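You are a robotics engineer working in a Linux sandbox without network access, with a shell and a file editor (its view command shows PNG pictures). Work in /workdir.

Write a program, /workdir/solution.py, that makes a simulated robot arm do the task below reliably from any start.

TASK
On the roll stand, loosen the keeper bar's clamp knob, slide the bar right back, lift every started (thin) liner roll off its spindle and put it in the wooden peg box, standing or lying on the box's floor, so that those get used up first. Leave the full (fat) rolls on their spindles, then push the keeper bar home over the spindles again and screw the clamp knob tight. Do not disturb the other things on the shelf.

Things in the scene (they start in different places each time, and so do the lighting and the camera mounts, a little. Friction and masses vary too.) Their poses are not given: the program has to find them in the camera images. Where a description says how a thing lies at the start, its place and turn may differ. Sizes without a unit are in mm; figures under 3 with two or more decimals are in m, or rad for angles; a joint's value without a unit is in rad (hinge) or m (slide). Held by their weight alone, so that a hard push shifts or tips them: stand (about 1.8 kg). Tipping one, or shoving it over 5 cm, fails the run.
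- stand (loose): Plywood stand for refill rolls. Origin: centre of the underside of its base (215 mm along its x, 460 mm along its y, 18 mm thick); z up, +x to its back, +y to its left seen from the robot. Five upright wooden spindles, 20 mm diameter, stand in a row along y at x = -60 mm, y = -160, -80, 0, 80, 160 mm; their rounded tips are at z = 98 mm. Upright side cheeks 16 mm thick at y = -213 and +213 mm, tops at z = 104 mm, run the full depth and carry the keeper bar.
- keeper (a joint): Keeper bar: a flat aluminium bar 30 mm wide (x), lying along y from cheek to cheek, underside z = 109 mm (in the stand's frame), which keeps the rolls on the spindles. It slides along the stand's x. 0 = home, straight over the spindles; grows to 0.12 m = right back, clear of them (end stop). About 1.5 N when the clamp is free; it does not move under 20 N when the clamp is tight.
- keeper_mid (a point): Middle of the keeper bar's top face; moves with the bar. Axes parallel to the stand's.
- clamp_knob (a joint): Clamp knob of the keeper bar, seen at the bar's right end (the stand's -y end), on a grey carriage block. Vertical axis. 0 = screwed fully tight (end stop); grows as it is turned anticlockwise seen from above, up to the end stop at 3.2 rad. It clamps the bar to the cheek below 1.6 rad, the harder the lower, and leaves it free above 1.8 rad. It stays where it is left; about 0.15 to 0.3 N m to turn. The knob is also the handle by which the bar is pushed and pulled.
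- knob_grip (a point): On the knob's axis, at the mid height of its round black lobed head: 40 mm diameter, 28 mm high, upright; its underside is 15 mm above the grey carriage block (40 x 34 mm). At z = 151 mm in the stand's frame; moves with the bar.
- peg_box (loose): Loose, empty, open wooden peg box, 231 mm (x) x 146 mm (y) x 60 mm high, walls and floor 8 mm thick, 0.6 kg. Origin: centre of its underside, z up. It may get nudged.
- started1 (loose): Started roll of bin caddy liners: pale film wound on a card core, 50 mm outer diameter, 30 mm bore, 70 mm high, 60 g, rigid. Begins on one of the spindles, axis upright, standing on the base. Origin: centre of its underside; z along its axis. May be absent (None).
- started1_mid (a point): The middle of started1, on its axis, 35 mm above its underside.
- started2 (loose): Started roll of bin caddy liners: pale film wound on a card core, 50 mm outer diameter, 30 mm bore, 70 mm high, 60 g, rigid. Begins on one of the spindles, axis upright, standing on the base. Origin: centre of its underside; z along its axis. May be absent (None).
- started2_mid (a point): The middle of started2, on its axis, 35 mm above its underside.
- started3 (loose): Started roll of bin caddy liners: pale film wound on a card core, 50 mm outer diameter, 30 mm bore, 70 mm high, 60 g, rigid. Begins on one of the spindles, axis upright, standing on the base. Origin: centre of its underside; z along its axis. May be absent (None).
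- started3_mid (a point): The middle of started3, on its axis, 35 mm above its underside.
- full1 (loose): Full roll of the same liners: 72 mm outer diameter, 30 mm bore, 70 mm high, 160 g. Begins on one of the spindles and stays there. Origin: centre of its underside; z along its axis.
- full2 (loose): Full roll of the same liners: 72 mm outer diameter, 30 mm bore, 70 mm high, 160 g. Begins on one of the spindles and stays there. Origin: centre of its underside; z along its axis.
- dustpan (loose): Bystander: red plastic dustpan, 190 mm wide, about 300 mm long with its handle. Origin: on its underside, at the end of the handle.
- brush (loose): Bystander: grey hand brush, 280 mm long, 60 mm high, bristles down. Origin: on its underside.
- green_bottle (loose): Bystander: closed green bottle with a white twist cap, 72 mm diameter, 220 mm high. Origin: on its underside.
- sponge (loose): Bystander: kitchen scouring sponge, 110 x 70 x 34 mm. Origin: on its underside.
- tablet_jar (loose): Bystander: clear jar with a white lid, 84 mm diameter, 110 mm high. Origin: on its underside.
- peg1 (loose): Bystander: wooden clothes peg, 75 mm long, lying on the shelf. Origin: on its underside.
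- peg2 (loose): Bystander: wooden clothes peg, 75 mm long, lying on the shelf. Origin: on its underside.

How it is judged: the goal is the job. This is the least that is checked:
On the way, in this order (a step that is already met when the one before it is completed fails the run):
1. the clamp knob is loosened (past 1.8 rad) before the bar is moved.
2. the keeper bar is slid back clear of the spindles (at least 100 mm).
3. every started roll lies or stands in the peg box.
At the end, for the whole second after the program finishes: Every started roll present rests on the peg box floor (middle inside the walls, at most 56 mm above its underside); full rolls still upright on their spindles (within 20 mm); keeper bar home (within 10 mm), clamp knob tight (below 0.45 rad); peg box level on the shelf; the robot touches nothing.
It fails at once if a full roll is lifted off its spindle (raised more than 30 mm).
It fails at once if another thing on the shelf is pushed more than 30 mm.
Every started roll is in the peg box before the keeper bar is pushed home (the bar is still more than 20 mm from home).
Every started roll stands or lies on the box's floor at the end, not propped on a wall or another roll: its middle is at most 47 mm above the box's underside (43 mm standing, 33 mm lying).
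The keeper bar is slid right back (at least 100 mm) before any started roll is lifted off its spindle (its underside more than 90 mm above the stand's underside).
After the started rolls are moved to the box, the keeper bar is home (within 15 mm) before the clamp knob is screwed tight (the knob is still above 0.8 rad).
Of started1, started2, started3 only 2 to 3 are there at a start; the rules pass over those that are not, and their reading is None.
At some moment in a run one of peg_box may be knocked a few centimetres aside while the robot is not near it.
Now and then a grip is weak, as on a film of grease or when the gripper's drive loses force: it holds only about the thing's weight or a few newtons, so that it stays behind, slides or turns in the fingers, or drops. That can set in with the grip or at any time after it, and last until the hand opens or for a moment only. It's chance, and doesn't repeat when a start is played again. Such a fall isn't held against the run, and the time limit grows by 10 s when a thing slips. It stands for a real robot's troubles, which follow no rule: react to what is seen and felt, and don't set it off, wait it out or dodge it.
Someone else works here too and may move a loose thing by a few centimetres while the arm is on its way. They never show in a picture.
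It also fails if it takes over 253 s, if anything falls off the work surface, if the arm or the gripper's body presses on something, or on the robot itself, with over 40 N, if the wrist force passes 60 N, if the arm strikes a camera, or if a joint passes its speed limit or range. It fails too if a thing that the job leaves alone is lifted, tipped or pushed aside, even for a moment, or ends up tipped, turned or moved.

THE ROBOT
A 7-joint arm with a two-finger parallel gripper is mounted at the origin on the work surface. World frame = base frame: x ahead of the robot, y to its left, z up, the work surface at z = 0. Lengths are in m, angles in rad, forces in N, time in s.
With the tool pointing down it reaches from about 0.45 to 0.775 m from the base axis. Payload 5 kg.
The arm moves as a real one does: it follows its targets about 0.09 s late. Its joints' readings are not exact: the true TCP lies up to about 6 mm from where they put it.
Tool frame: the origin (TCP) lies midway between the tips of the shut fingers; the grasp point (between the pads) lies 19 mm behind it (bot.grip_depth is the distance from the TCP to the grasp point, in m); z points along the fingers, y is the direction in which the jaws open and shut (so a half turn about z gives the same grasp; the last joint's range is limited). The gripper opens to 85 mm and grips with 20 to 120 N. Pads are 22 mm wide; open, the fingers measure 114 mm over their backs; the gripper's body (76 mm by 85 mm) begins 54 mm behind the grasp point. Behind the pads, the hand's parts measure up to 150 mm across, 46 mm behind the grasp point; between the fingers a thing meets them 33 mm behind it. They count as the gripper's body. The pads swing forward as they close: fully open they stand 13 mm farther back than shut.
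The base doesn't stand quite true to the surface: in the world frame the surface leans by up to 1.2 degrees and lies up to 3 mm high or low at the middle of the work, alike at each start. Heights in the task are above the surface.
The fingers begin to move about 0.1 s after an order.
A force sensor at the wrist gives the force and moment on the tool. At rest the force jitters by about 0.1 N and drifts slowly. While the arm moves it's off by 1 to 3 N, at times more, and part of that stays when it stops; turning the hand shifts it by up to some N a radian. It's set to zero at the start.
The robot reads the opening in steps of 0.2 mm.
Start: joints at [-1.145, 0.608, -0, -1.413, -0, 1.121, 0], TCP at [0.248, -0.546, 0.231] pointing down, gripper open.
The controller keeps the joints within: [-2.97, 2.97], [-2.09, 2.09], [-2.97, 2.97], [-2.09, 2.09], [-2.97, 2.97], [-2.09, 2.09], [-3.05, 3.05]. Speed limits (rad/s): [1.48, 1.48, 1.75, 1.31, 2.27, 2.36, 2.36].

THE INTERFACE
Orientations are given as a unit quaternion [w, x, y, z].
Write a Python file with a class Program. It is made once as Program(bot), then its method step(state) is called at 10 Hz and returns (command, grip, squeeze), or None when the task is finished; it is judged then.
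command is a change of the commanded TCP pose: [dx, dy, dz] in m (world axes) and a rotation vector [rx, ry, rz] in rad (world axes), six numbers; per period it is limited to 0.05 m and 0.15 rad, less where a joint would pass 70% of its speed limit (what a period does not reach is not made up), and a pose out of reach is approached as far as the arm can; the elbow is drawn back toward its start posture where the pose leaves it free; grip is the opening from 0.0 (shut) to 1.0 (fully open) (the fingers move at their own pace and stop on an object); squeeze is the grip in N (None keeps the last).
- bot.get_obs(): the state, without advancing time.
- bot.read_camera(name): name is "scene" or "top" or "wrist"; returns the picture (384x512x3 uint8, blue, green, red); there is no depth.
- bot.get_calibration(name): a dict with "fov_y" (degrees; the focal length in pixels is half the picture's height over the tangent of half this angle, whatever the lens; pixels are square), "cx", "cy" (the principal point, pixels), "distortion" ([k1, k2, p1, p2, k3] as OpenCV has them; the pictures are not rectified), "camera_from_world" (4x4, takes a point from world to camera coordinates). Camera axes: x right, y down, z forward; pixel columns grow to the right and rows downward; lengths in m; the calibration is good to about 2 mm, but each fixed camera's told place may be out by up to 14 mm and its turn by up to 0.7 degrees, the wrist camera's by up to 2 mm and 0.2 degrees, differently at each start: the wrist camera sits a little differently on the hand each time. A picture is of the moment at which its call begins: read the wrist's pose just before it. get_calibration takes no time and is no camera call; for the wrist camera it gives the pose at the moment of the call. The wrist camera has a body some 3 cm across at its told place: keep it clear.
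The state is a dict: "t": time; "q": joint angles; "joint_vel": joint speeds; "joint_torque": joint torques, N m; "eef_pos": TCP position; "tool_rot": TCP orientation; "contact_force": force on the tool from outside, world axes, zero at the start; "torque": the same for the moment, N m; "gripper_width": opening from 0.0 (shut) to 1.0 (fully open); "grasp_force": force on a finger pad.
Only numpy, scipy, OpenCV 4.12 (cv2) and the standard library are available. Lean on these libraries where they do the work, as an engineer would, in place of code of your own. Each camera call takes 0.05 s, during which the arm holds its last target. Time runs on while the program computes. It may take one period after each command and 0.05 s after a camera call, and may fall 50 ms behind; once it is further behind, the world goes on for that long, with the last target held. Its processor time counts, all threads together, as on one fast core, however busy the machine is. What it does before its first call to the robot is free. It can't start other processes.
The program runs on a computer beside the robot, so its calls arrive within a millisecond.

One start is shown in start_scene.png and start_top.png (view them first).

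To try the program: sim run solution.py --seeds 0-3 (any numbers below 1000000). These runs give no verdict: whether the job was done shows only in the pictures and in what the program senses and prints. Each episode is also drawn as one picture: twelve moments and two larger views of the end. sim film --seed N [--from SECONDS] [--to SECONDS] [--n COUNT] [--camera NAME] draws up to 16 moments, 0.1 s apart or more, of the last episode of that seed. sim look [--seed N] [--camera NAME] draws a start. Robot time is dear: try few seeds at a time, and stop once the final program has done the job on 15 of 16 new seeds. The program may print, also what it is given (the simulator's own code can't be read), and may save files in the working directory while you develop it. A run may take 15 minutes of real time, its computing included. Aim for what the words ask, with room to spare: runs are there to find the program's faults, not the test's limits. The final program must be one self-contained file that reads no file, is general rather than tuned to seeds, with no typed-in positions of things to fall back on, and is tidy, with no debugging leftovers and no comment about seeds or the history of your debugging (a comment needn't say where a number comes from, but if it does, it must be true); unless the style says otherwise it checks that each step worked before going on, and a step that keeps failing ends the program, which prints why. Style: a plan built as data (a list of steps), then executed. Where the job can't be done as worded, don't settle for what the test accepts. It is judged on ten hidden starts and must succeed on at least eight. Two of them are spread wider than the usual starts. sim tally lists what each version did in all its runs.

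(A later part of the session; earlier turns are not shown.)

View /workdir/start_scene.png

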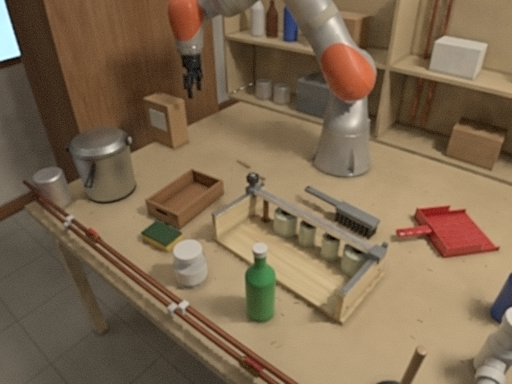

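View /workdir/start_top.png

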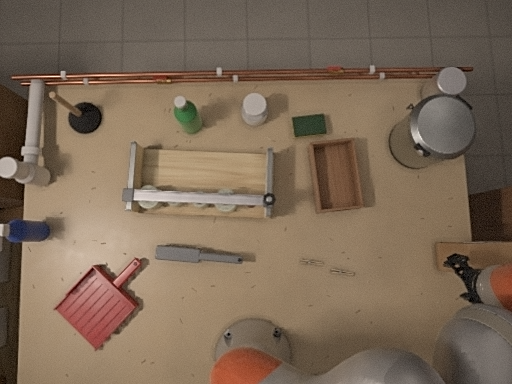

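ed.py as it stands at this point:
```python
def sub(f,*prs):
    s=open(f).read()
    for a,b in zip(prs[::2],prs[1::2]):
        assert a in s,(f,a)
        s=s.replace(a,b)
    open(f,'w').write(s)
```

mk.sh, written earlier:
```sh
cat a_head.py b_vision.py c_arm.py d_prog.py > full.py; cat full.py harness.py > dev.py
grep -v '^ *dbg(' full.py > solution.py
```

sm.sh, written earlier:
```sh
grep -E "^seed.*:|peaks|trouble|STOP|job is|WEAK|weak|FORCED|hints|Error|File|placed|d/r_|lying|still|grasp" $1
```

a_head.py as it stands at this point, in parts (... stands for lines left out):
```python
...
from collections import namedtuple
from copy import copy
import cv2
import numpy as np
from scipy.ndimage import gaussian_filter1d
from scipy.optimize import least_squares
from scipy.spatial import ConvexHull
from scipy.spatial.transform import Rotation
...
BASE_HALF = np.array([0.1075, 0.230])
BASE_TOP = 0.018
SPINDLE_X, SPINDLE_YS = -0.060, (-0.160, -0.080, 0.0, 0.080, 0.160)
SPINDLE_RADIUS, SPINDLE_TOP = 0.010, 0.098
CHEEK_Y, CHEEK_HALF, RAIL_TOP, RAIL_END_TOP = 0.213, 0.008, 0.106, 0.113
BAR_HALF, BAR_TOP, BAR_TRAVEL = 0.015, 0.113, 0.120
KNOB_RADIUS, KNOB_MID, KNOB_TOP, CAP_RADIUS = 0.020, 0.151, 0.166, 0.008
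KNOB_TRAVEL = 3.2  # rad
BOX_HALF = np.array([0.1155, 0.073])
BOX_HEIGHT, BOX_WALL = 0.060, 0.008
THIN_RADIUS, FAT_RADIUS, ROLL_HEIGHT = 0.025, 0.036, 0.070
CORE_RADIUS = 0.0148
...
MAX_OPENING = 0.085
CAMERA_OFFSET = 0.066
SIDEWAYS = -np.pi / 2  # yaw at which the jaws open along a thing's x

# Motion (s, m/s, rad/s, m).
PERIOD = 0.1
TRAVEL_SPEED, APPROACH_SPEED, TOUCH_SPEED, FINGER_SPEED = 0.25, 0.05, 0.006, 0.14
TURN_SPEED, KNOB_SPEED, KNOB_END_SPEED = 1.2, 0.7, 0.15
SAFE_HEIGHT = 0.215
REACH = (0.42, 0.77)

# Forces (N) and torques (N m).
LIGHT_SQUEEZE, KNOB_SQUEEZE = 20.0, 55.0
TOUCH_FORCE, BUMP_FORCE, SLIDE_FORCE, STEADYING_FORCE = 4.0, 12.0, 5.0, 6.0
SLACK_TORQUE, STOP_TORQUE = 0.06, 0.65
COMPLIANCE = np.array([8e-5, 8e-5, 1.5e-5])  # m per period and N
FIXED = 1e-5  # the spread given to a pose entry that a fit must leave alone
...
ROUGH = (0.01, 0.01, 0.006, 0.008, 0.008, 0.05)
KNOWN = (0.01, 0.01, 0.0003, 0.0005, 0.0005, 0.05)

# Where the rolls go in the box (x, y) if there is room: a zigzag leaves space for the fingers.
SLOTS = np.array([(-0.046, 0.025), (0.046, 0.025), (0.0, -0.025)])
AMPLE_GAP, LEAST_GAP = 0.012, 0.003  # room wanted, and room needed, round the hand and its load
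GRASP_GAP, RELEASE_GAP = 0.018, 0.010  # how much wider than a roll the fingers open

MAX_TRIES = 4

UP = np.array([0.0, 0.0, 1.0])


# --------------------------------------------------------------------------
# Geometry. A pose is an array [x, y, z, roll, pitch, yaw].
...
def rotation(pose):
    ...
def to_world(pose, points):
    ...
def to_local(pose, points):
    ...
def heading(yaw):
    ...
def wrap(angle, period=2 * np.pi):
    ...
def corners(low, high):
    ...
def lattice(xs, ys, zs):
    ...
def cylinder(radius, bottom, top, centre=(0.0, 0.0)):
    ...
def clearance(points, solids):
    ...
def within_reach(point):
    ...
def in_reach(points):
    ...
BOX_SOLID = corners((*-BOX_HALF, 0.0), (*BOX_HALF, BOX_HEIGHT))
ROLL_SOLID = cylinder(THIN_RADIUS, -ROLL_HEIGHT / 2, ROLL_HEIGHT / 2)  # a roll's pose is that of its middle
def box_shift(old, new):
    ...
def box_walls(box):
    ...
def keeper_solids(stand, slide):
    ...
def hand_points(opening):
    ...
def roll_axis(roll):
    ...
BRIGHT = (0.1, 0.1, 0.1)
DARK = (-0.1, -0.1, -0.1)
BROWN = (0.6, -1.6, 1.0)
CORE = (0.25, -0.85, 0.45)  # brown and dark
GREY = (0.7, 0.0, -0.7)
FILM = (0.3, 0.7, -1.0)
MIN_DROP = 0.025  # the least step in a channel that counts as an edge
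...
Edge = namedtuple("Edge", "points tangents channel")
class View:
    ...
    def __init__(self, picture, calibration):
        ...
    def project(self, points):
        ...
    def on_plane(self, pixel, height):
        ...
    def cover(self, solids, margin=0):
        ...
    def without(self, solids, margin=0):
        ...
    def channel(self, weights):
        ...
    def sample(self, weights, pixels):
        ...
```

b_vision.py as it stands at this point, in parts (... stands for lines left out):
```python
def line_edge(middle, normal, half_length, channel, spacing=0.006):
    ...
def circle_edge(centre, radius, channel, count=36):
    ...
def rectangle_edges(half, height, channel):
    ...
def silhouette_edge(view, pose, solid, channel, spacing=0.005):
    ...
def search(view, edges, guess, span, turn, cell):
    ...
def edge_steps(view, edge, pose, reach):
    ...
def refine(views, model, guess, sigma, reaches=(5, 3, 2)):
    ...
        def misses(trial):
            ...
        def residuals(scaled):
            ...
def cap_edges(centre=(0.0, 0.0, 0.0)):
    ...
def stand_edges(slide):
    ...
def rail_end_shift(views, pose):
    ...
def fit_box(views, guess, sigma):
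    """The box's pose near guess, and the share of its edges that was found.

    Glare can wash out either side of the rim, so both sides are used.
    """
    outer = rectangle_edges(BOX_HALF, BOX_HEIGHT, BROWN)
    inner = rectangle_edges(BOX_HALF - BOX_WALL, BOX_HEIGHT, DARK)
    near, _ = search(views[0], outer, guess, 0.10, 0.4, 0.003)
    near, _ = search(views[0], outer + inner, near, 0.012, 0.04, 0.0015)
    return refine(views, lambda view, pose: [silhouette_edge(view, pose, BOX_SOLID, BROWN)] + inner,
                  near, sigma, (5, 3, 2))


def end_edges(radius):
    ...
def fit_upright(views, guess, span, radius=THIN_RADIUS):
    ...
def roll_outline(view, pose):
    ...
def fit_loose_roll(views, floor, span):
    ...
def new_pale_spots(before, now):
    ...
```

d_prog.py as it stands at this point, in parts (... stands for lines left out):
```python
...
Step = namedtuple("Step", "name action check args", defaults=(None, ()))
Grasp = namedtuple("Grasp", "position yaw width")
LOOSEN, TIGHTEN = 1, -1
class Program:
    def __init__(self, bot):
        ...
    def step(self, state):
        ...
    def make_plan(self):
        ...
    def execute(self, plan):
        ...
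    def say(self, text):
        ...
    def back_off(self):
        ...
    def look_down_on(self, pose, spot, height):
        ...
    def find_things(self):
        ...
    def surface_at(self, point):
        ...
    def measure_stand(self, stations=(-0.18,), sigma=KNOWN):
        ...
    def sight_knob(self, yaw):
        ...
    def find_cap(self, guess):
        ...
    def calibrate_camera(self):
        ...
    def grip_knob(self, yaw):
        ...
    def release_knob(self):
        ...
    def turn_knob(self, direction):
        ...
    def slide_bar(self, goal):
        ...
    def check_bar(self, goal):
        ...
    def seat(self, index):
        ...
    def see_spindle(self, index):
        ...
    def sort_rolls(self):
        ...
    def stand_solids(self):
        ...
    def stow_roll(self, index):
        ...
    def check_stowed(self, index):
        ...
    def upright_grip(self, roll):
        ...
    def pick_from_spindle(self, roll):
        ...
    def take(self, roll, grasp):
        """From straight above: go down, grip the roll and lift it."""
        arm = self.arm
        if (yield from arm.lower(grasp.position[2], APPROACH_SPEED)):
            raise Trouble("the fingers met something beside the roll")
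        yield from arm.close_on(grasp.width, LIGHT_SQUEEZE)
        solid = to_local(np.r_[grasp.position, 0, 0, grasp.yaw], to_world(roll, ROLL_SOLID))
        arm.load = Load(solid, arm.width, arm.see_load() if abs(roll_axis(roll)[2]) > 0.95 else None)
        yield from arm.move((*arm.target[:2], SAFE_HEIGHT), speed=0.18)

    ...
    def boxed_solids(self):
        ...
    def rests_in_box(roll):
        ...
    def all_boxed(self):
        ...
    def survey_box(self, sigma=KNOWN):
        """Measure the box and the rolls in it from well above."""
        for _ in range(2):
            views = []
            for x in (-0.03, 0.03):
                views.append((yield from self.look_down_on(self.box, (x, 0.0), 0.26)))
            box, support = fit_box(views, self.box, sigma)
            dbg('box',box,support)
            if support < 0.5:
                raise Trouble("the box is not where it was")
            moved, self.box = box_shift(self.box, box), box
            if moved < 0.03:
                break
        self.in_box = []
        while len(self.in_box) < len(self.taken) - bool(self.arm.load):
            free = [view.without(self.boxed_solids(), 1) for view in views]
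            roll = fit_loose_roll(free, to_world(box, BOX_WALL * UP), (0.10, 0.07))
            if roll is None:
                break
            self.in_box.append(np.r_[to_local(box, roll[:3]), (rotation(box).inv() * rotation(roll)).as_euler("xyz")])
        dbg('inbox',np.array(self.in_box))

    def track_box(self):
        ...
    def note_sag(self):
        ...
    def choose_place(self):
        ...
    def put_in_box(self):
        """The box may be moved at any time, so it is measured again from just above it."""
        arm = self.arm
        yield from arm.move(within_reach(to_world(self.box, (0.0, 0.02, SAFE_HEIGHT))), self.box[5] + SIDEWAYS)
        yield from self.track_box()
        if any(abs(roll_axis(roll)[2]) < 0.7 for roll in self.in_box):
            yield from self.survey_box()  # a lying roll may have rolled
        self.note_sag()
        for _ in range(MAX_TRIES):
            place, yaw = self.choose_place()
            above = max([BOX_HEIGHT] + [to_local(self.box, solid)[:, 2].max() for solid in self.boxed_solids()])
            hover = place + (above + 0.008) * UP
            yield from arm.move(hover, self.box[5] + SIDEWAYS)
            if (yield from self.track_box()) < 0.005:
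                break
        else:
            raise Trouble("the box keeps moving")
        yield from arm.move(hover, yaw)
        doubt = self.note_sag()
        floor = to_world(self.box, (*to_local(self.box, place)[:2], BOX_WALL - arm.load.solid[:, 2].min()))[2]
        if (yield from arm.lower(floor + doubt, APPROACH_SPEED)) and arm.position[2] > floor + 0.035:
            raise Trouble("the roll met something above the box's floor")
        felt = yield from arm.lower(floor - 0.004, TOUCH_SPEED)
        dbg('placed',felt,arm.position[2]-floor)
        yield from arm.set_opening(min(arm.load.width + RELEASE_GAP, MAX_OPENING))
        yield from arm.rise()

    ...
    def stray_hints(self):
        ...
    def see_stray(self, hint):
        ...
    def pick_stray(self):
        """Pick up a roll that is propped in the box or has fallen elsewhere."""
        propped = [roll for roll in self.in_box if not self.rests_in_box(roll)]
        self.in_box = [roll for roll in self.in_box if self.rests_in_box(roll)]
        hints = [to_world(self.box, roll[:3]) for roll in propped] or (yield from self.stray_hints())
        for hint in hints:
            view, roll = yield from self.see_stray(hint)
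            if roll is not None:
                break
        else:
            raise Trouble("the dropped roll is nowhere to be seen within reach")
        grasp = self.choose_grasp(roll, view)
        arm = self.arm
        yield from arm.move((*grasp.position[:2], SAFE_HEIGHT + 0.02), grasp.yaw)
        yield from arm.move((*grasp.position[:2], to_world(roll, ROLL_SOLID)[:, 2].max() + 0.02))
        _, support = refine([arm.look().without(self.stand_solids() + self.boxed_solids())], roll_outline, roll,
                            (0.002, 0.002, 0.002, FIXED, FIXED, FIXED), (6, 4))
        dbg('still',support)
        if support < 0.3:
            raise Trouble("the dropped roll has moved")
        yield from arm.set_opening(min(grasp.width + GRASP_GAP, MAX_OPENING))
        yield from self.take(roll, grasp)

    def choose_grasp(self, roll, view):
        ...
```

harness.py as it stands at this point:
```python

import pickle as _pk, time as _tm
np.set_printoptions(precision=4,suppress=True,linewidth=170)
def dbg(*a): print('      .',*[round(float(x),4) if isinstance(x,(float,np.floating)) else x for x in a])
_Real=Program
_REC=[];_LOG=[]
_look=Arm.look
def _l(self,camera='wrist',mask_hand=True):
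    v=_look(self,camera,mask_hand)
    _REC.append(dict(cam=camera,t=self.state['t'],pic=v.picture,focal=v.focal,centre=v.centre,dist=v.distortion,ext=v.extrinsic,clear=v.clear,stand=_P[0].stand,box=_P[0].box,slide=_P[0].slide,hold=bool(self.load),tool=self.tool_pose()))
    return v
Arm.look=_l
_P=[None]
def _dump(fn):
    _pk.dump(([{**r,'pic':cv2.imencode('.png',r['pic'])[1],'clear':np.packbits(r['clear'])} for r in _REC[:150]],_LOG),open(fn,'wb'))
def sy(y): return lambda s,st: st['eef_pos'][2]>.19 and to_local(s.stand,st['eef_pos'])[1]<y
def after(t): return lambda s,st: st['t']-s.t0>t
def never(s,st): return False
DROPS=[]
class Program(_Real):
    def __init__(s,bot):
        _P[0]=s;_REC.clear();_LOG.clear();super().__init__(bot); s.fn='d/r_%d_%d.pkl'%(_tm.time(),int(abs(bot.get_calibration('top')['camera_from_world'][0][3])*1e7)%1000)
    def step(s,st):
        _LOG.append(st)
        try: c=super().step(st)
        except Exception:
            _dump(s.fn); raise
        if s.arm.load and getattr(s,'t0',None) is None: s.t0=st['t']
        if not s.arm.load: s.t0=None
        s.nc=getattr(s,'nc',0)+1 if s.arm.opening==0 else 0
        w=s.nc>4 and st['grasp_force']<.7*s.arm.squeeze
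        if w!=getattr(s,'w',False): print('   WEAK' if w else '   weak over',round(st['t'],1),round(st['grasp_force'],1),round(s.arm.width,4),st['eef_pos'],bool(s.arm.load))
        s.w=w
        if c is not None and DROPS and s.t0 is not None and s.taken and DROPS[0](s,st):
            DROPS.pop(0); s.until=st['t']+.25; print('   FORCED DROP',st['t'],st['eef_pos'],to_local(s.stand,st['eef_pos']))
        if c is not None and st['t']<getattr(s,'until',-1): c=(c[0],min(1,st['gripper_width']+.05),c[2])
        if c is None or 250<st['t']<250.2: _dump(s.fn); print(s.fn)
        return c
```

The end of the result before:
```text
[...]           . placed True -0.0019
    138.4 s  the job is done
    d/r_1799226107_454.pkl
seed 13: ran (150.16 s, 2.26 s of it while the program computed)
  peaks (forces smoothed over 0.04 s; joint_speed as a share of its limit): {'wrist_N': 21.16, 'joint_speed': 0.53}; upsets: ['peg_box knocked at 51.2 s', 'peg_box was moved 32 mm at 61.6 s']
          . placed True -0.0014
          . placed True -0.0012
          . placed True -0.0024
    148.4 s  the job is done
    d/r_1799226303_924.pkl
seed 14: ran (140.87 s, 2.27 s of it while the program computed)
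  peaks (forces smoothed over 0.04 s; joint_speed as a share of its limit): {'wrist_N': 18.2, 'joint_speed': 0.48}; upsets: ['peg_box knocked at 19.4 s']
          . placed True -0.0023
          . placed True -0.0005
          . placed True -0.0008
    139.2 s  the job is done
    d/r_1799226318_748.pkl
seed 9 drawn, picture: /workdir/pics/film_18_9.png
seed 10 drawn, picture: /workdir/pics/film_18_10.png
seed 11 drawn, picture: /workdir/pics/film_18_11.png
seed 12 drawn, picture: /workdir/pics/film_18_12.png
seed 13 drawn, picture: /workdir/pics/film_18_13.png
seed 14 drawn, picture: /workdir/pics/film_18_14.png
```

```bash
cd /workdir; cat > ends.py <<'E'
import cv2,numpy as np,sys
ims=[cv2.putText(cv2.imread(f)[675:].copy(),f,(250,40),0,.8,(0,0,255),2) for f in sys.argv[1:]]
ims=[cv2.resize(i,None,fx=.8,fy=.8,interpolation=cv2.INTER_AREA) for i in ims]
if len(ims)%2: ims.append(ims[0]*0)
cv2.imwrite('m.png',np.vstack([np.hstack(ims[i:i+2]) for i in range(0,len(ims),2)]))
E
python3 ends.py pics/film_18_{9,10,11,12,13,14}.png; for k in cap again track '\. box' upright; do echo $k $(grep "$k" o2.txt | grep '\. ' | awk '{print $NF}' | sort -n | head -5); done; grep -E "\. stand|turned|slid |camerr" o2.txt; sed -n '/seed 13: /,/seed 14/p' o2.txt | grep -E "track|box|place"
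```

View /workdir/m.png

```text
cap 1.0 1.0 1.0 1.0 1.0
again 0.7222 0.7222 0.7778 0.7963 0.8519
track 0.5951 0.6012 0.6503 0.807 0.8174
\. box 0.7971 0.9054 0.9054 0.9073 0.9112
upright 0.8241 0.8241 0.8241 0.8519 0.8519
          . stand [0.6165 0.0467 0.0028 0.0031 0.0001 0.1273] 0.8351 -0.0015
          . camerr [-0.0011 -0.0004  0.    ]
          . turned 3.045
          . slid 0.002 1
          . stand [0.6207 0.046  0.0028 0.0031 0.0001 0.1123] 0.7891 0.119
          . slid -0.0001 0
          . stand [0.618  0.0455 0.0028 0.0031 0.0001 0.1244] 0.8403 -0.001
          . turned -3.225
          . stand [0.6183 0.0455 0.0027 0.0031 0.0001 0.1248] 0.8472 -0.0015
          . stand [ 0.5923  0.1077  0.0017  0.0051 -0.0005 -0.0733] 0.9207 -0.001
          . camerr [-0.0022  0.0018  0.    ]
          . turned 3.165
          . slid 0.0013 1
          . stand [ 0.5935  0.106   0.0018  0.0051 -0.0006 -0.0834] 0.8438 0.1185
          . slid -0.0001 0
          . stand [ 0.5912  0.1059  0.0018  0.0051 -0.0006 -0.0738] 0.9041 -0.0005
          . turned -3.225
          . stand [ 0.5914  0.1059  0.0017  0.0051 -0.0006 -0.0749] 0.911 -0.001
          . stand [ 0.6196  0.0734  0.0024  0.0094 -0.0042 -0.1124] 0.8668 -0.0005
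          . camerr [-0.003  -0.0003  0.    ]
          . turned 3.06
          . slid 0.0013 1
          . stand [ 0.6209  0.0705  0.0024  0.0094 -0.0042 -0.1231] 0.7846 0.121
          . slid -0.0005 0
          . stand [ 0.6187  0.0706  0.0024  0.0095 -0.0042 -0.1185] 0.8904 -0.0
          . turned -3.225
          . stand [ 0.6186  0.0705  0.0024  0.0095 -0.0042 -0.1197] 0.8699 -0.0
          . stand [ 0.5894  0.0737  0.0041  0.0061 -0.0005 -0.0648] 0.744 -0.001
          . camerr [-0.0004  0.0007  0.    ]
          . turned 3.15
          . slid 0.0019 1
          . stand [ 0.5905  0.0734  0.0041  0.0061 -0.0005 -0.075 ] 0.8504 0.119
          . slid -0.0001 0
          . stand [ 0.5897  0.0733  0.0041  0.0061 -0.0005 -0.0715] 0.8056 -0.0005
          . turned -3.225
          . stand [ 0.5899  0.0731  0.0041  0.0061 -0.0005 -0.0712] 0.7986 -0.001
          . stand [ 0.5543  0.2843  0.0048  0.0067 -0.0002 -0.0388] 0.8575 -0.001
          . camerr [-0.0014 -0.0009 -0.    ]
          . turned 3.21
          . slid 0.0013 1
          . stand [ 0.5567  0.2826  0.0048  0.0067 -0.0002 -0.0446] 0.7578 0.12
          . slid -0.0006 0
          . stand [ 0.5551  0.2828  0.0048  0.0067 -0.0002 -0.0397] 0.8472 -0.001
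          . turned -3.225
          . stand [ 0.5546  0.2827  0.0048  0.0067 -0.0002 -0.0409] 0.9167 -0.0005
          . stand [ 0.5684  0.0246  0.0012  0.0035 -0.0012  0.1549] 0.8816 -0.002
          . camerr [-0.0022  0.0001  0.    ]
          . turned 3.195
          . slid 0.0027 1
          . stand [ 0.572   0.0234  0.0012  0.0035 -0.0012  0.1398] 0.8605 0.1185
          . slid -0.0001 0
          . stand [ 0.5698  0.0228  0.0012  0.0035 -0.0012  0.1514] 0.9452 -0.0015
          . turned -3.225
          . stand [ 0.5696  0.0228  0.0012  0.0035 -0.0012  0.1523] 0.9315 -0.0015
  peaks (forces smoothed over 0.04 s; joint_speed as a share of its limit): {'wrist_N': 21.16, 'joint_speed': 0.53}; upsets: ['peg_box knocked at 51.2 s', 'peg_box was moved 32 mm at 61.6 s']
          . box [ 0.5062 -0.3087 -0.0011  0.0022 -0.0056  0.0241] 0.9869
          . inbox []
     14.1 s  done: find the stand and the box
          . track [ 0.5049 -0.3757 -0.0012  0.0023 -0.0056  0.0238] 1.0
          . place [-0.048   0.024   0.0471] 0.0155
          . track [ 0.5061 -0.376  -0.0012  0.0023 -0.0056  0.0227] 0.8348
          . placed True -0.0014
          . box [ 0.5047 -0.3758 -0.0014  0.0023 -0.0056  0.0246] 0.973
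          . inbox [[-0.0493  0.0253  0.0436 -0.0024  0.0055 -0.0246]]
     70.7 s  done: box any started roll of spindle 1
     70.7 s  done: box any started roll of spindle 2
          . track [ 0.5054 -0.3756 -0.0014  0.0023 -0.0056  0.0245] 0.8232
          . place [0.044 0.024 0.047] 0.016
          . track [ 0.5057 -0.3757 -0.0012  0.0023 -0.0056  0.0235] 0.8296
          . placed True -0.0012
          . box [ 0.5047 -0.3758 -0.0014  0.0023 -0.0056  0.024 ] 0.9788
          . inbox [[-0.0492  0.0253  0.0438 -0.0024  0.0056 -0.024 ]
     93.6 s  done: box any started roll of spindle 3
          . track [ 0.5054 -0.3756 -0.0014  0.0023 -0.0056  0.0246] 0.8297
          . place [ 0.     -0.024   0.0469] 0.0133
          . track [ 0.5063 -0.3756 -0.0014  0.0024 -0.0056  0.0242] 0.5951
          . placed True -0.0024
          . box [ 0.5047 -0.3758 -0.0015  0.0024 -0.0056  0.0242] 0.9865
          . inbox [[-0.0492  0.0252  0.044  -0.0025  0.0056 -0.0242]
    117.8 s  done: box any started roll of spindle 4
    117.8 s  done: box any started roll of spindle 5
```

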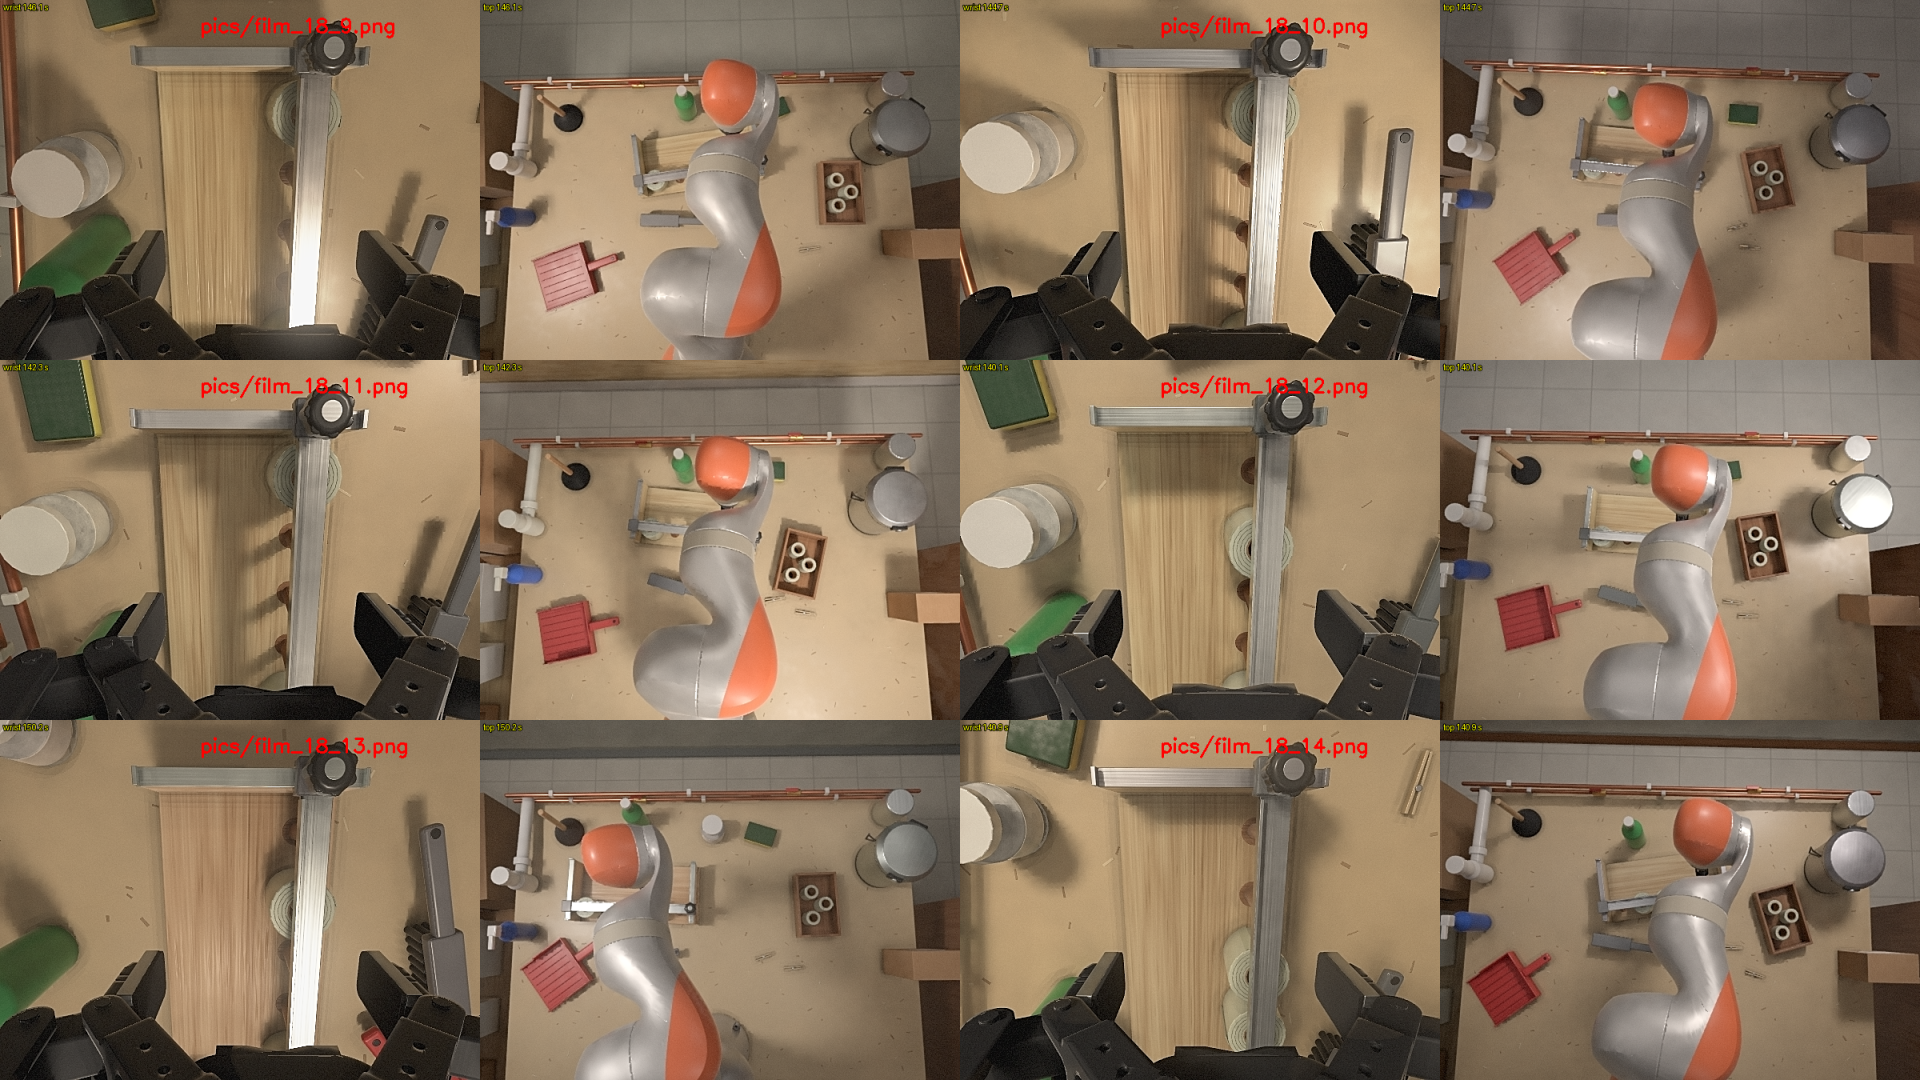

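```bash
cd /workdir; python3 - <<'E'
from ed import sub
sub('a_head.py',"SAFE_HEIGHT = 0.215","SAFE_HEIGHT, CARRY_HEIGHT = 0.215, 0.24  # of the TCP, empty and with a roll","MAX_TRIES = 4","MAX_TRIES = 5")
sub('b_vision.py',"outer, guess, 0.10, 0.4","outer, guess, 0.12, 0.4")
sub('d_prog.py',"arm.move((*arm.target[:2], SAFE_HEIGHT), speed=0.18)","arm.move((*arm.target[:2], CARRY_HEIGHT), speed=0.2)","(0.0, 0.02, SAFE_HEIGHT)","(0.0, 0.02, CARRY_HEIGHT)",
"(*grasp.position[:2], SAFE_HEIGHT + 0.02)","(*grasp.position[:2], CARRY_HEIGHT)",
'''        for _ in range(2):
            views = []
            for x in (-0.03, 0.03):
                views.append((yield from self.look_down_on(self.box, (x, 0.0), 0.26)))
            box, support = fit_box(views, self.box, sigma)
            dbg('box',box,support)
            if support < 0.5:
                raise Trouble("the box is not where it was")
            moved, self.box = box_shift(self.box, box), box
            if moved < 0.03:
                break
''','''        for height in (0.26, 0.26, 0.38, 0.26):
            views = []
            for x in (-0.03, 0.03):
                views.append((yield from self.look_down_on(self.box, (x, 0.0), height)))
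            box, support = fit_box(views, self.box, sigma)
            dbg('box',box,support)
            if support > 0.5:
                moved, self.box = box_shift(self.box, box), box
                if moved < 0.03:
                    break
        else:
            raise Trouble("the box cannot be found")
''')
sub('harness.py',"        if c is not None and st['t']<","""        if c is not None and KN and s.arm.opening==0 and not s.arm.load and s.nc==KN[0][1] and st['t']>KN[0][0]:
            KN.pop(0); s.loose=True; print('   FORCED KNOB SLIP',st['t'])
        if s.arm.opening>0: s.loose=False
        if c is not None and getattr(s,'loose',False): c=(c[0],.55,c[2])
        if c is not None and st['t']<""","DROPS=[]","DROPS=[];KN=[]")
E
sh mk.sh;  (cat dev.py; echo "DROPS=[after(1.3),sy(-.12)];KN=[(0,25),(45,20)]") > devd.py; (cat dev.py; echo "DROPS=[sy(-.18),sy(-.05)]") > deve.py; sim run devd.py --seeds 10 > o3.txt;  sim run deve.py --seeds 2-3 >> o3.txt; sh sm.sh o3.txt | grep -v -E "WEAK|weak"
```

```text
seed 10: ran (127.4 s, 2.85 s of it while the program computed)
  peaks (forces smoothed over 0.04 s; joint_speed as a share of its limit): {'wrist_N': 13.31, 'joint_speed': 0.65}; upsets: ['peg_box knocked at 49.7 s']
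       FORCED KNOB SLIP 27.3583
     28.4 s  trouble: the knob slips in the fingers
       FORCED DROP 64.075 [0.5204 0.0317 0.2138] [-0.0623 -0.079   0.2125]
     64.7 s  trouble: the roll slipped out of the fingers
       FORCED DROP 72.725 [ 0.515  -0.0134  0.2396] [-0.0654 -0.1242  0.2385]
     73.3 s  trouble: the roll slipped out of the fingers
          .   lying [ 0.4445 -0.3335 -0.0129 -0.      1.5709  0.2813] 0.4797 2740 0.0
          .   lying [ 0.4492 -0.3541  0.0557  0.      2.6945 -1.7465] 0.3514 3719 0.0
          .   lying [ 0.4475 -0.3523  0.0518 -0.      0.5087 -1.0065] 0.3919 3461 0.0
          .   lying [ 0.4695 -0.345   0.0874 -0.      1.5357  0.2089] 0.5878 4845 0.0
          .   lying [ 0.461  -0.3645  0.0974  0.      1.4737 -1.3053] 0.4354 5444 0.0
          . hints [array([ 0.7904, -0.1029,  0.0417])]
          .   lying [ 0.793  -0.1059  0.0299  0.      1.5635 -0.4813] 0.8919 3818 0.9963
          .   grasp [ 0.793  -0.1059  0.0152] -0.3485 0.05 0.0569 0.0986 True
          .   grasp [ 0.793  -0.1059  0.0152] 2.7931 0.05 0.0292 0.0986 True
          .   grasp [ 0.7841 -0.1013  0.0151] -0.3485 0.05 0.0477 0.1972 True
          .   grasp [ 0.7841 -0.1013  0.0151] 2.7931 0.05 0.0329 0.1972 True
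          .   grasp [ 0.8019 -0.1105  0.0153] -0.3485 0.05 0.0665 0.0845 True
          .   grasp [ 0.8019 -0.1105  0.0153] 2.7931 0.05 0.0383 0.0845 True
          .   grasp [ 0.7753 -0.0966  0.015 ] -0.3485 0.05 0.0386 0.1972 True
          .   grasp [ 0.7753 -0.0966  0.015 ] 2.7931 0.05 0.0371 0.1972 True
          .   grasp [ 0.8107 -0.1152  0.0153] -0.3485 0.05 0.0762 0.0141 False
          .   grasp [ 0.8107 -0.1152  0.0153] 2.7931 0.05 0.0474 0.0141 False
          .   grasp [ 0.7865 -0.1183  0.0152] -1.9193 0.07 0.0269 0.0 False
          .   grasp [ 0.7865 -0.1183  0.0152] 1.2223 0.07 0.0269 0.0141 False
          .   grasp [ 0.7995 -0.0935  0.0152] -1.9193 0.07 0.0386 0.0282 False
          .   grasp [ 0.7995 -0.0935  0.0152] 1.2223 0.07 0.0386 0.0423 False
     91.8 s  trouble: the dropped roll lies where the hand cannot get at it
          .   lying [ 0.4428 -0.3331 -0.0128 -0.      1.6687  0.2592] 0.5241 2744 0.0
          .   lying [ 0.4497 -0.3545  0.0603  0.      2.7272 -1.7617] 0.3986 3707 0.0
          .   lying [ 0.4427 -0.3519  0.0296 -0.      0.5852 -1.0697] 0.4122 3219 0.0
          .   lying [ 0.4625 -0.3466  0.0762 -0.      1.7989  0.2012] 0.6069 4509 0.0
          .   lying [ 0.4645 -0.3463  0.0846  0.      1.8718  0.2127] 0.6 4837 0.0
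          . hints [array([ 0.7905, -0.1027,  0.0417])]
          .   lying [ 0.7929 -0.1059  0.0303  0.      1.5677 -0.4798] 0.9054 3801 0.9945
          .   grasp [ 0.7929 -0.1059  0.0156] -0.3471 0.05 0.0568 0.0986 True
          .   grasp [ 0.7929 -0.1059  0.0156] 2.7945 0.05 0.0291 0.0986 True
          .   grasp [ 0.784  -0.1013  0.0156] -0.3471 0.05 0.0476 0.1831 True
          .   grasp [ 0.784  -0.1013  0.0156] 2.7945 0.05 0.0328 0.1831 True
          .   grasp [ 0.8018 -0.1105  0.0157] -0.3471 0.05 0.0665 0.0704 False
          .   grasp [ 0.8018 -0.1105  0.0157] 2.7945 0.05 0.0382 0.0704 False
          .   grasp [ 0.7752 -0.0966  0.0156] -0.3471 0.05 0.0386 0.1831 True
          .   grasp [ 0.7752 -0.0966  0.0156] 2.7945 0.05 0.0369 0.1831 True
          .   grasp [ 0.8107 -0.1151  0.0157] -0.3471 0.05 0.0762 0.0141 False
          .   grasp [ 0.8107 -0.1151  0.0157] 2.7945 0.05 0.0473 0.0141 False
          .   grasp [ 0.7865 -0.1183  0.0156] -1.9179 0.07 0.0268 0.0 False
          .   grasp [ 0.7865 -0.1183  0.0156] 1.2237 0.07 0.0268 0.0141 False
          .   grasp [ 0.7994 -0.0935  0.0156] -1.9179 0.07 0.0385 0.0282 False
          .   grasp [ 0.7994 -0.0935  0.0156] 1.2237 0.07 0.0385 0.0423 False
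    108.6 s  trouble: the dropped roll lies where the hand cannot get at it
          .   lying [ 0.4432 -0.3344 -0.014  -0.      1.6193  0.3126] 0.4552 2706 0.0
          .   lying [ 0.4453 -0.3561  0.0366  0.      2.7133 -1.7745] 0.3919 3302 0.0
          .   lying [ 0.4421 -0.3522  0.027  -0.      0.617  -1.0734] 0.4392 3216 0.0
          .   lying [ 0.4627 -0.3465  0.0764 -0.      1.7981  0.2008] 0.5793 4530 0.0
          .   lying [ 0.4636 -0.3463  0.0794  0.      1.7597  0.2011] 0.507 4584 0.0
          . hints [array([ 0.7905, -0.1027,  0.0417])]
          .   lying [ 0.7929 -0.1059  0.0306 -0.      1.5673 -0.4798] 0.8851 3804 0.9934
          .   grasp [ 0.7929 -0.1059  0.0159] -0.347 0.05 0.0568 0.0986 True
          .   grasp [ 0.7929 -0.1059  0.0159] 2.7946 0.05 0.029 0.0986 True
          .   grasp [ 0.784  -0.1013  0.0158] -0.347 0.05 0.0476 0.1831 True
          .   grasp [ 0.784  -0.1013  0.0158] 2.7946 0.05 0.0327 0.1831 True
          .   grasp [ 0.8018 -0.1105  0.0159] -0.347 0.05 0.0665 0.0845 True
          .   grasp [ 0.8018 -0.1105  0.0159] 2.7946 0.05 0.0381 0.0845 True
          .   grasp [ 0.7752 -0.0967  0.0158] -0.347 0.05 0.0385 0.1972 True
          .   grasp [ 0.7752 -0.0967  0.0158] 2.7946 0.05 0.0369 0.1972 True
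          .   grasp [ 0.8106 -0.1152  0.0159] -0.347 0.05 0.0762 0.0141 False
          .   grasp [ 0.8106 -0.1152  0.0159] 2.7946 0.05 0.0472 0.0141 False
          .   grasp [ 0.7864 -0.1183  0.0159] -1.9178 0.07 0.0268 0.0 False
          .   grasp [ 0.7864 -0.1183  0.0159] 1.2238 0.07 0.0268 0.0141 False
          .   grasp [ 0.7994 -0.0935  0.0159] -1.9178 0.07 0.0385 0.0423 False
          .   grasp [ 0.7994 -0.0935  0.0159] 1.2238 0.07 0.0385 0.0563 False
    125.1 s  trouble: the dropped roll lies where the hand cannot get at it
    126.0 s  STOPPED: could not box any started roll of spindle 2: the dropped roll lies where the hand cannot get at it
    d/r_1799226583_672.pkl
seed 10 drawn, picture: /workdir/pics/film_19_10.png
seed 2: ran (126.14 s, 3.64 s of it while the program computed)
  peaks (forces smoothed over 0.04 s; joint_speed as a share of its limit): {'wrist_N': 13.07, 'joint_speed': 0.48}; upsets: ['peg_box knocked at 42.6 s']
       FORCED DROP 60.6417 [ 0.4928 -0.0423  0.2392] [-0.0787 -0.185   0.2375]
       FORCED DROP 60.7417 [ 0.4872 -0.0628  0.2391] [-0.0821 -0.206   0.2375]
     61.3 s  trouble: the roll slipped out of the fingers
          .   lying [ 0.5693 -0.2929  0.017   0.      1.4898 -1.4756] 0.6552 3861 0.0
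          .   lying [ 0.5641 -0.2348  0.0441  0.      2.0004 -1.5583] 0.4189 4115 0.0
          .   lying [ 0.5653 -0.2347  0.0373 -0.      0.9408 -1.4119] 0.3986 4021 0.0
          .   lying [ 0.5452 -0.2419  0.0755 -0.      1.5592 -1.4768] 0.5517 4617 0.0
          .   lying [ 0.5486 -0.285   0.0783  0.      1.4442 -1.4763] 0.5034 5295 0.0
          . hints [array([ 0.4836, -0.1279,  0.0431])]
          .   lying [ 0.4836 -0.1268  0.0266 -0.      1.5887 -0.7766] 0.8716 3721 0.9836
          .   grasp [ 0.4836 -0.1268  0.0119] -0.5202 0.05 -0.0076 0.0 False
          .   grasp [ 0.4836 -0.1268  0.0119] 2.6214 0.05 -0.0076 0.0 False
          .   grasp [ 0.4765 -0.1198  0.0121] -0.5202 0.05 -0.0064 0.0 False
          .   grasp [ 0.4765 -0.1198  0.0121] 2.6214 0.05 -0.0064 0.0 False
          .   grasp [ 0.4908 -0.1338  0.0117] -0.5202 0.05 -0.0058 0.0 False
          .   grasp [ 0.4908 -0.1338  0.0117] 2.6214 0.05 -0.0058 0.0 False
          .   grasp [ 0.4694 -0.1128  0.0123] -0.5202 0.05 -0.0081 0.0 False
          .   grasp [ 0.4694 -0.1128  0.0123] 2.6214 0.05 -0.0081 0.0 False
          .   grasp [ 0.4979 -0.1408  0.0115] -0.5202 0.05 -0.0072 0.0 False
          .   grasp [ 0.4979 -0.1408  0.0115] 2.6214 0.05 -0.0072 0.0 False
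          .   grasp [ 0.4738 -0.1368  0.0119] -2.091 0.07 -0.0025 0.0 False
          .   grasp [ 0.4738 -0.1368  0.0119] 1.0506 0.07 -0.0025 0.0 False
          .   grasp [ 0.4934 -0.1168  0.0119] -2.091 0.07 -0.0069 0.0 False
          .   grasp [ 0.4934 -0.1168  0.0119] 1.0506 0.07 -0.0069 0.0 False
     78.5 s  trouble: the dropped roll lies where the hand cannot get at it
          .   lying [ 0.5696 -0.294   0.0159  0.      1.4335 -1.4817] 0.6345 3835 0.0
          .   lying [ 0.5626 -0.2352  0.0472  0.      1.9703 -1.5606] 0.4257 4177 0.0
          .   lying [ 0.5658 -0.2349  0.0348 -0.      0.9646 -1.3994] 0.4122 3949 0.0
          .   lying [ 0.5454 -0.2418  0.0751 -0.      1.5675 -1.4708] 0.5586 4611 0.0
          .   lying [ 0.5479 -0.2836  0.0774  0.      1.5391 -1.4851] 0.5379 5283 0.0
          . hints [array([ 0.4834, -0.1277,  0.0431])]
          .   lying [ 0.4837 -0.1268  0.026   0.      1.5961 -0.7768] 0.8851 3716 0.9833
          .   grasp [ 0.4837 -0.1268  0.0113] -0.5204 0.05 -0.0076 0.0 False
          .   grasp [ 0.4837 -0.1268  0.0113] 2.6212 0.05 -0.0076 0.0 False
          .   grasp [ 0.4766 -0.1198  0.0116] -0.5204 0.05 -0.0064 0.0 False
          .   grasp [ 0.4766 -0.1198  0.0116] 2.6212 0.05 -0.0064 0.0 False
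          .   grasp [ 0.4908 -0.1338  0.0111] -0.5204 0.05 -0.0058 0.0 False
          .   grasp [ 0.4908 -0.1338  0.0111] 2.6212 0.05 -0.0058 0.0 False
          .   grasp [ 0.4695 -0.1128  0.0118] -0.5204 0.05 -0.0081 0.0 False
          .   grasp [ 0.4695 -0.1128  0.0118] 2.6212 0.05 -0.0081 0.0 False
          .   grasp [ 0.498  -0.1408  0.0108] -0.5204 0.05 -0.0071 0.0 False
          .   grasp [ 0.498  -0.1408  0.0108] 2.6212 0.05 -0.0071 0.0 False
          .   grasp [ 0.4739 -0.1368  0.0113] -2.0912 0.07 -0.0026 0.0 False
          .   grasp [ 0.4739 -0.1368  0.0113] 1.0504 0.07 -0.0026 0.0 False
          .   grasp [ 0.4935 -0.1168  0.0113] -2.0912 0.07 -0.007 0.0 False
          .   grasp [ 0.4935 -0.1168  0.0113] 1.0504 0.07 -0.007 0.0 False
     93.6 s  trouble: the dropped roll lies where the hand cannot get at it
          .   lying [ 0.5696 -0.2941  0.0154 -0.      1.429  -1.4809] 0.6345 3823 0.0
          .   lying [ 0.5653 -0.2843  0.0321  0.      2.042  -1.3887] 0.4257 4370 0.0
          .   lying [ 0.5636 -0.2855  0.0443  0.      1.1567 -1.5289] 0.4122 4703 0.0
          .   lying [ 0.5463 -0.2412  0.0735 -0.      1.5955 -1.4637] 0.5241 4559 0.0
          .   lying [ 0.5417 -0.2609  0.0907 -0.      1.5165 -1.4831] 0.4828 5353 0.0
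          . hints [array([ 0.4834, -0.1278,  0.0431])]
          .   lying [ 0.4836 -0.1268  0.0265 -0.      1.5922 -0.7804] 0.8986 3693 0.984
          .   grasp [ 0.4836 -0.1268  0.0118] -0.524 0.05 -0.0076 0.0 False
          .   grasp [ 0.4836 -0.1268  0.0118] 2.6176 0.05 -0.0076 0.0 False
          .   grasp [ 0.4765 -0.1198  0.012 ] -0.524 0.05 -0.0064 0.0 False
          .   grasp [ 0.4765 -0.1198  0.012 ] 2.6176 0.05 -0.0064 0.0 False
          .   grasp [ 0.4907 -0.1338  0.0116] -0.524 0.05 -0.0057 0.0 False
          .   grasp [ 0.4907 -0.1338  0.0116] 2.6176 0.05 -0.0057 0.0 False
          .   grasp [ 0.4694 -0.1127  0.0122] -0.524 0.05 -0.0081 0.0 False
          .   grasp [ 0.4694 -0.1127  0.0122] 2.6176 0.05 -0.0081 0.0 False
          .   grasp [ 0.4978 -0.1409  0.0113] -0.524 0.05 -0.0073 0.0 False
          .   grasp [ 0.4978 -0.1409  0.0113] 2.6176 0.05 -0.0073 0.0 False
          .   grasp [ 0.4738 -0.1367  0.0118] -2.0948 0.07 -0.0026 0.0 False
          .   grasp [ 0.4738 -0.1367  0.0118] 1.0468 0.07 -0.0026 0.0 False
          .   grasp [ 0.4935 -0.1168  0.0118] -2.0948 0.07 -0.0071 0.0 False
          .   grasp [ 0.4935 -0.1168  0.0118] 1.0468 0.07 -0.0071 0.0 False
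    108.7 s  trouble: the dropped roll lies where the hand cannot get at it
          .   lying [ 0.5695 -0.2922  0.0154  0.      1.5475 -1.4842] 0.6621 3801 0.0
          .   lying [ 0.5628 -0.2351  0.0472  0.      1.9668 -1.5657] 0.4527 4141 0.0
          .   lying [ 0.5641 -0.235   0.0397 -0.      0.8828 -1.414 ] 0.3649 4030 0.0
          .   lying [ 0.5459 -0.242   0.074  -0.      1.5535 -1.4716] 0.5103 4599 0.0
          .   lying [ 0.5482 -0.283   0.0772  0.      1.5673 -1.4847] 0.5379 5278 0.0
          . hints [array([ 0.4834, -0.1278,  0.0431])]
          .   lying [ 0.4837 -0.1268  0.0263 -0.      1.594  -0.7787] 0.8716 3701 0.983
          .   grasp [ 0.4837 -0.1268  0.0116] -0.5223 0.05 -0.0076 0.0 False
          .   grasp [ 0.4837 -0.1268  0.0116] 2.6193 0.05 -0.0076 0.0 False
          .   grasp [ 0.4766 -0.1198  0.0118] -0.5223 0.05 -0.0065 0.0 False
          .   grasp [ 0.4766 -0.1198  0.0118] 2.6193 0.05 -0.0065 0.0 False
          .   grasp [ 0.4908 -0.1339  0.0114] -0.5223 0.05 -0.0057 0.0 False
          .   grasp [ 0.4908 -0.1339  0.0114] 2.6193 0.05 -0.0057 0.0 False
          .   grasp [ 0.4695 -0.1128  0.0121] -0.5223 0.05 -0.0081 0.0 False
          .   grasp [ 0.4695 -0.1128  0.0121] 2.6193 0.05 -0.0081 0.0 False
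          .   grasp [ 0.4979 -0.1409  0.0111] -0.5223 0.05 -0.0073 0.0 False
          .   grasp [ 0.4979 -0.1409  0.0111] 2.6193 0.05 -0.0073 0.0 False
          .   grasp [ 0.4739 -0.1368  0.0116] -2.0931 0.07 -0.0026 0.0 False
          .   grasp [ 0.4739 -0.1368  0.0116] 1.0485 0.07 -0.0026 0.0 False
          .   grasp [ 0.4935 -0.1169  0.0116] -2.0931 0.07 -0.0071 0.0 False
          .   grasp [ 0.4935 -0.1169  0.0116] 1.0485 0.07 -0.0071 0.0 False
    123.8 s  trouble: the dropped roll lies where the hand cannot get at it
    124.6 s  STOPPED: could not box any started roll of spindle 2: the dropped roll lies where the hand cannot get at it
    d/r_1799226764_113.pkl
seed 3: ran (166.75 s, 3.45 s of it while the program computed)
  peaks (forces smoothed over 0.04 s; joint_speed as a share of its limit): {'wrist_N': 24.04, 'joint_speed': 0.52}; upsets: ['peg_box was moved 25 mm at 2.7 s', 'peg_box knocked at 35.1 s']
       FORCED DROP 62.7083 [0.5195 0.0242 0.2393] [-0.1102 -0.1972  0.2342]
       FORCED DROP 62.8083 [0.5122 0.0044 0.2391] [-0.1185 -0.2166  0.2342]
     63.4 s  trouble: the roll slipped out of the fingers
          .   lying [ 0.454  -0.2437 -0.0163  0.      1.3934 -0.1967] 0.669 2720 0.0
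          .   lying [ 0.4478 -0.2429 -0.0116 -0.      1.7933 -0.1645] 0.6959 2986 0.0
          .   lying [ 0.4514 -0.2435 -0.0123  0.      1.0568 -0.2288] 0.6149 2945 0.0
          .   lying [ 0.4402 -0.2531  0.0491 -0.      1.8256 -0.1372] 0.5878 4156 0.0
          .   lying [ 0.4253 -0.2653  0.1103 -0.      1.6334  1.3847] 0.4414 5774 0.0
          . hints [array([ 0.6101, -0.0275,  0.0464])]
          .   lying [ 0.6071 -0.0271  0.0303 -0.      1.5309  0.1032] 0.9517 3700 0.9665
          .   grasp [ 0.6071 -0.0271  0.0156] 0.1477 0.05 -0.0079 0.0 False
          .   grasp [ 0.6071 -0.0271  0.0156] -2.9939 0.05 -0.0079 0.0 False
          .   grasp [ 0.5972 -0.0281  0.0152] 0.1477 0.05 -0.0077 0.0 False
          .   grasp [ 0.5972 -0.0281  0.0152] -2.9939 0.05 -0.0077 0.0 False
          .   grasp [ 0.617 -0.026  0.016] 0.1477 0.05 -0.0074 0.0 False
          .   grasp [ 0.617 -0.026  0.016] -2.9939 0.05 -0.0074 0.0 False
          .   grasp [ 0.5872 -0.0291  0.0148] 0.1477 0.05 -0.0079 0.0 False
          .   grasp [ 0.5872 -0.0291  0.0148] -2.9939 0.05 -0.0079 0.0 False
          .   grasp [ 0.627  -0.025   0.0164] 0.1477 0.05 -0.0069 0.0 False
          .   grasp [ 0.627  -0.025   0.0164] -2.9939 0.05 -0.0069 0.0 False
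          .   grasp [ 0.6086 -0.041   0.0156] -1.4231 0.07 0.0069 0.0 False
          .   grasp [ 0.6086 -0.041   0.0156] 1.7185 0.07 0.0069 0.0 False
          .   grasp [ 0.6057 -0.0131  0.0156] -1.4231 0.07 -0.0075 0.0 False
          .   grasp [ 0.6057 -0.0131  0.0156] 1.7185 0.07 -0.0075 0.0 False
          . still 0.9859
          . placed True 0.0003
          .   lying [ 0.3706 -0.2812  0.0303 -0.      1.5622 -0.1851] 1.0 3710 0.9275
          .   lying [ 0.3706 -0.281   0.0294 -0.      1.5648 -0.1827] 1.0 3758 0.9095
          . placed True 0.002
          .   lying [ 0.3708 -0.2811  0.031  -0.      1.561  -0.1859] 0.993 3754 0.9219
    164.9 s  the job is done
    d/r_1799226764_103.pkl
seed 2 drawn, picture: /workdir/pics/film_21_2.png
seed 3 drawn, picture: /workdir/pics/film_21_3.png
```

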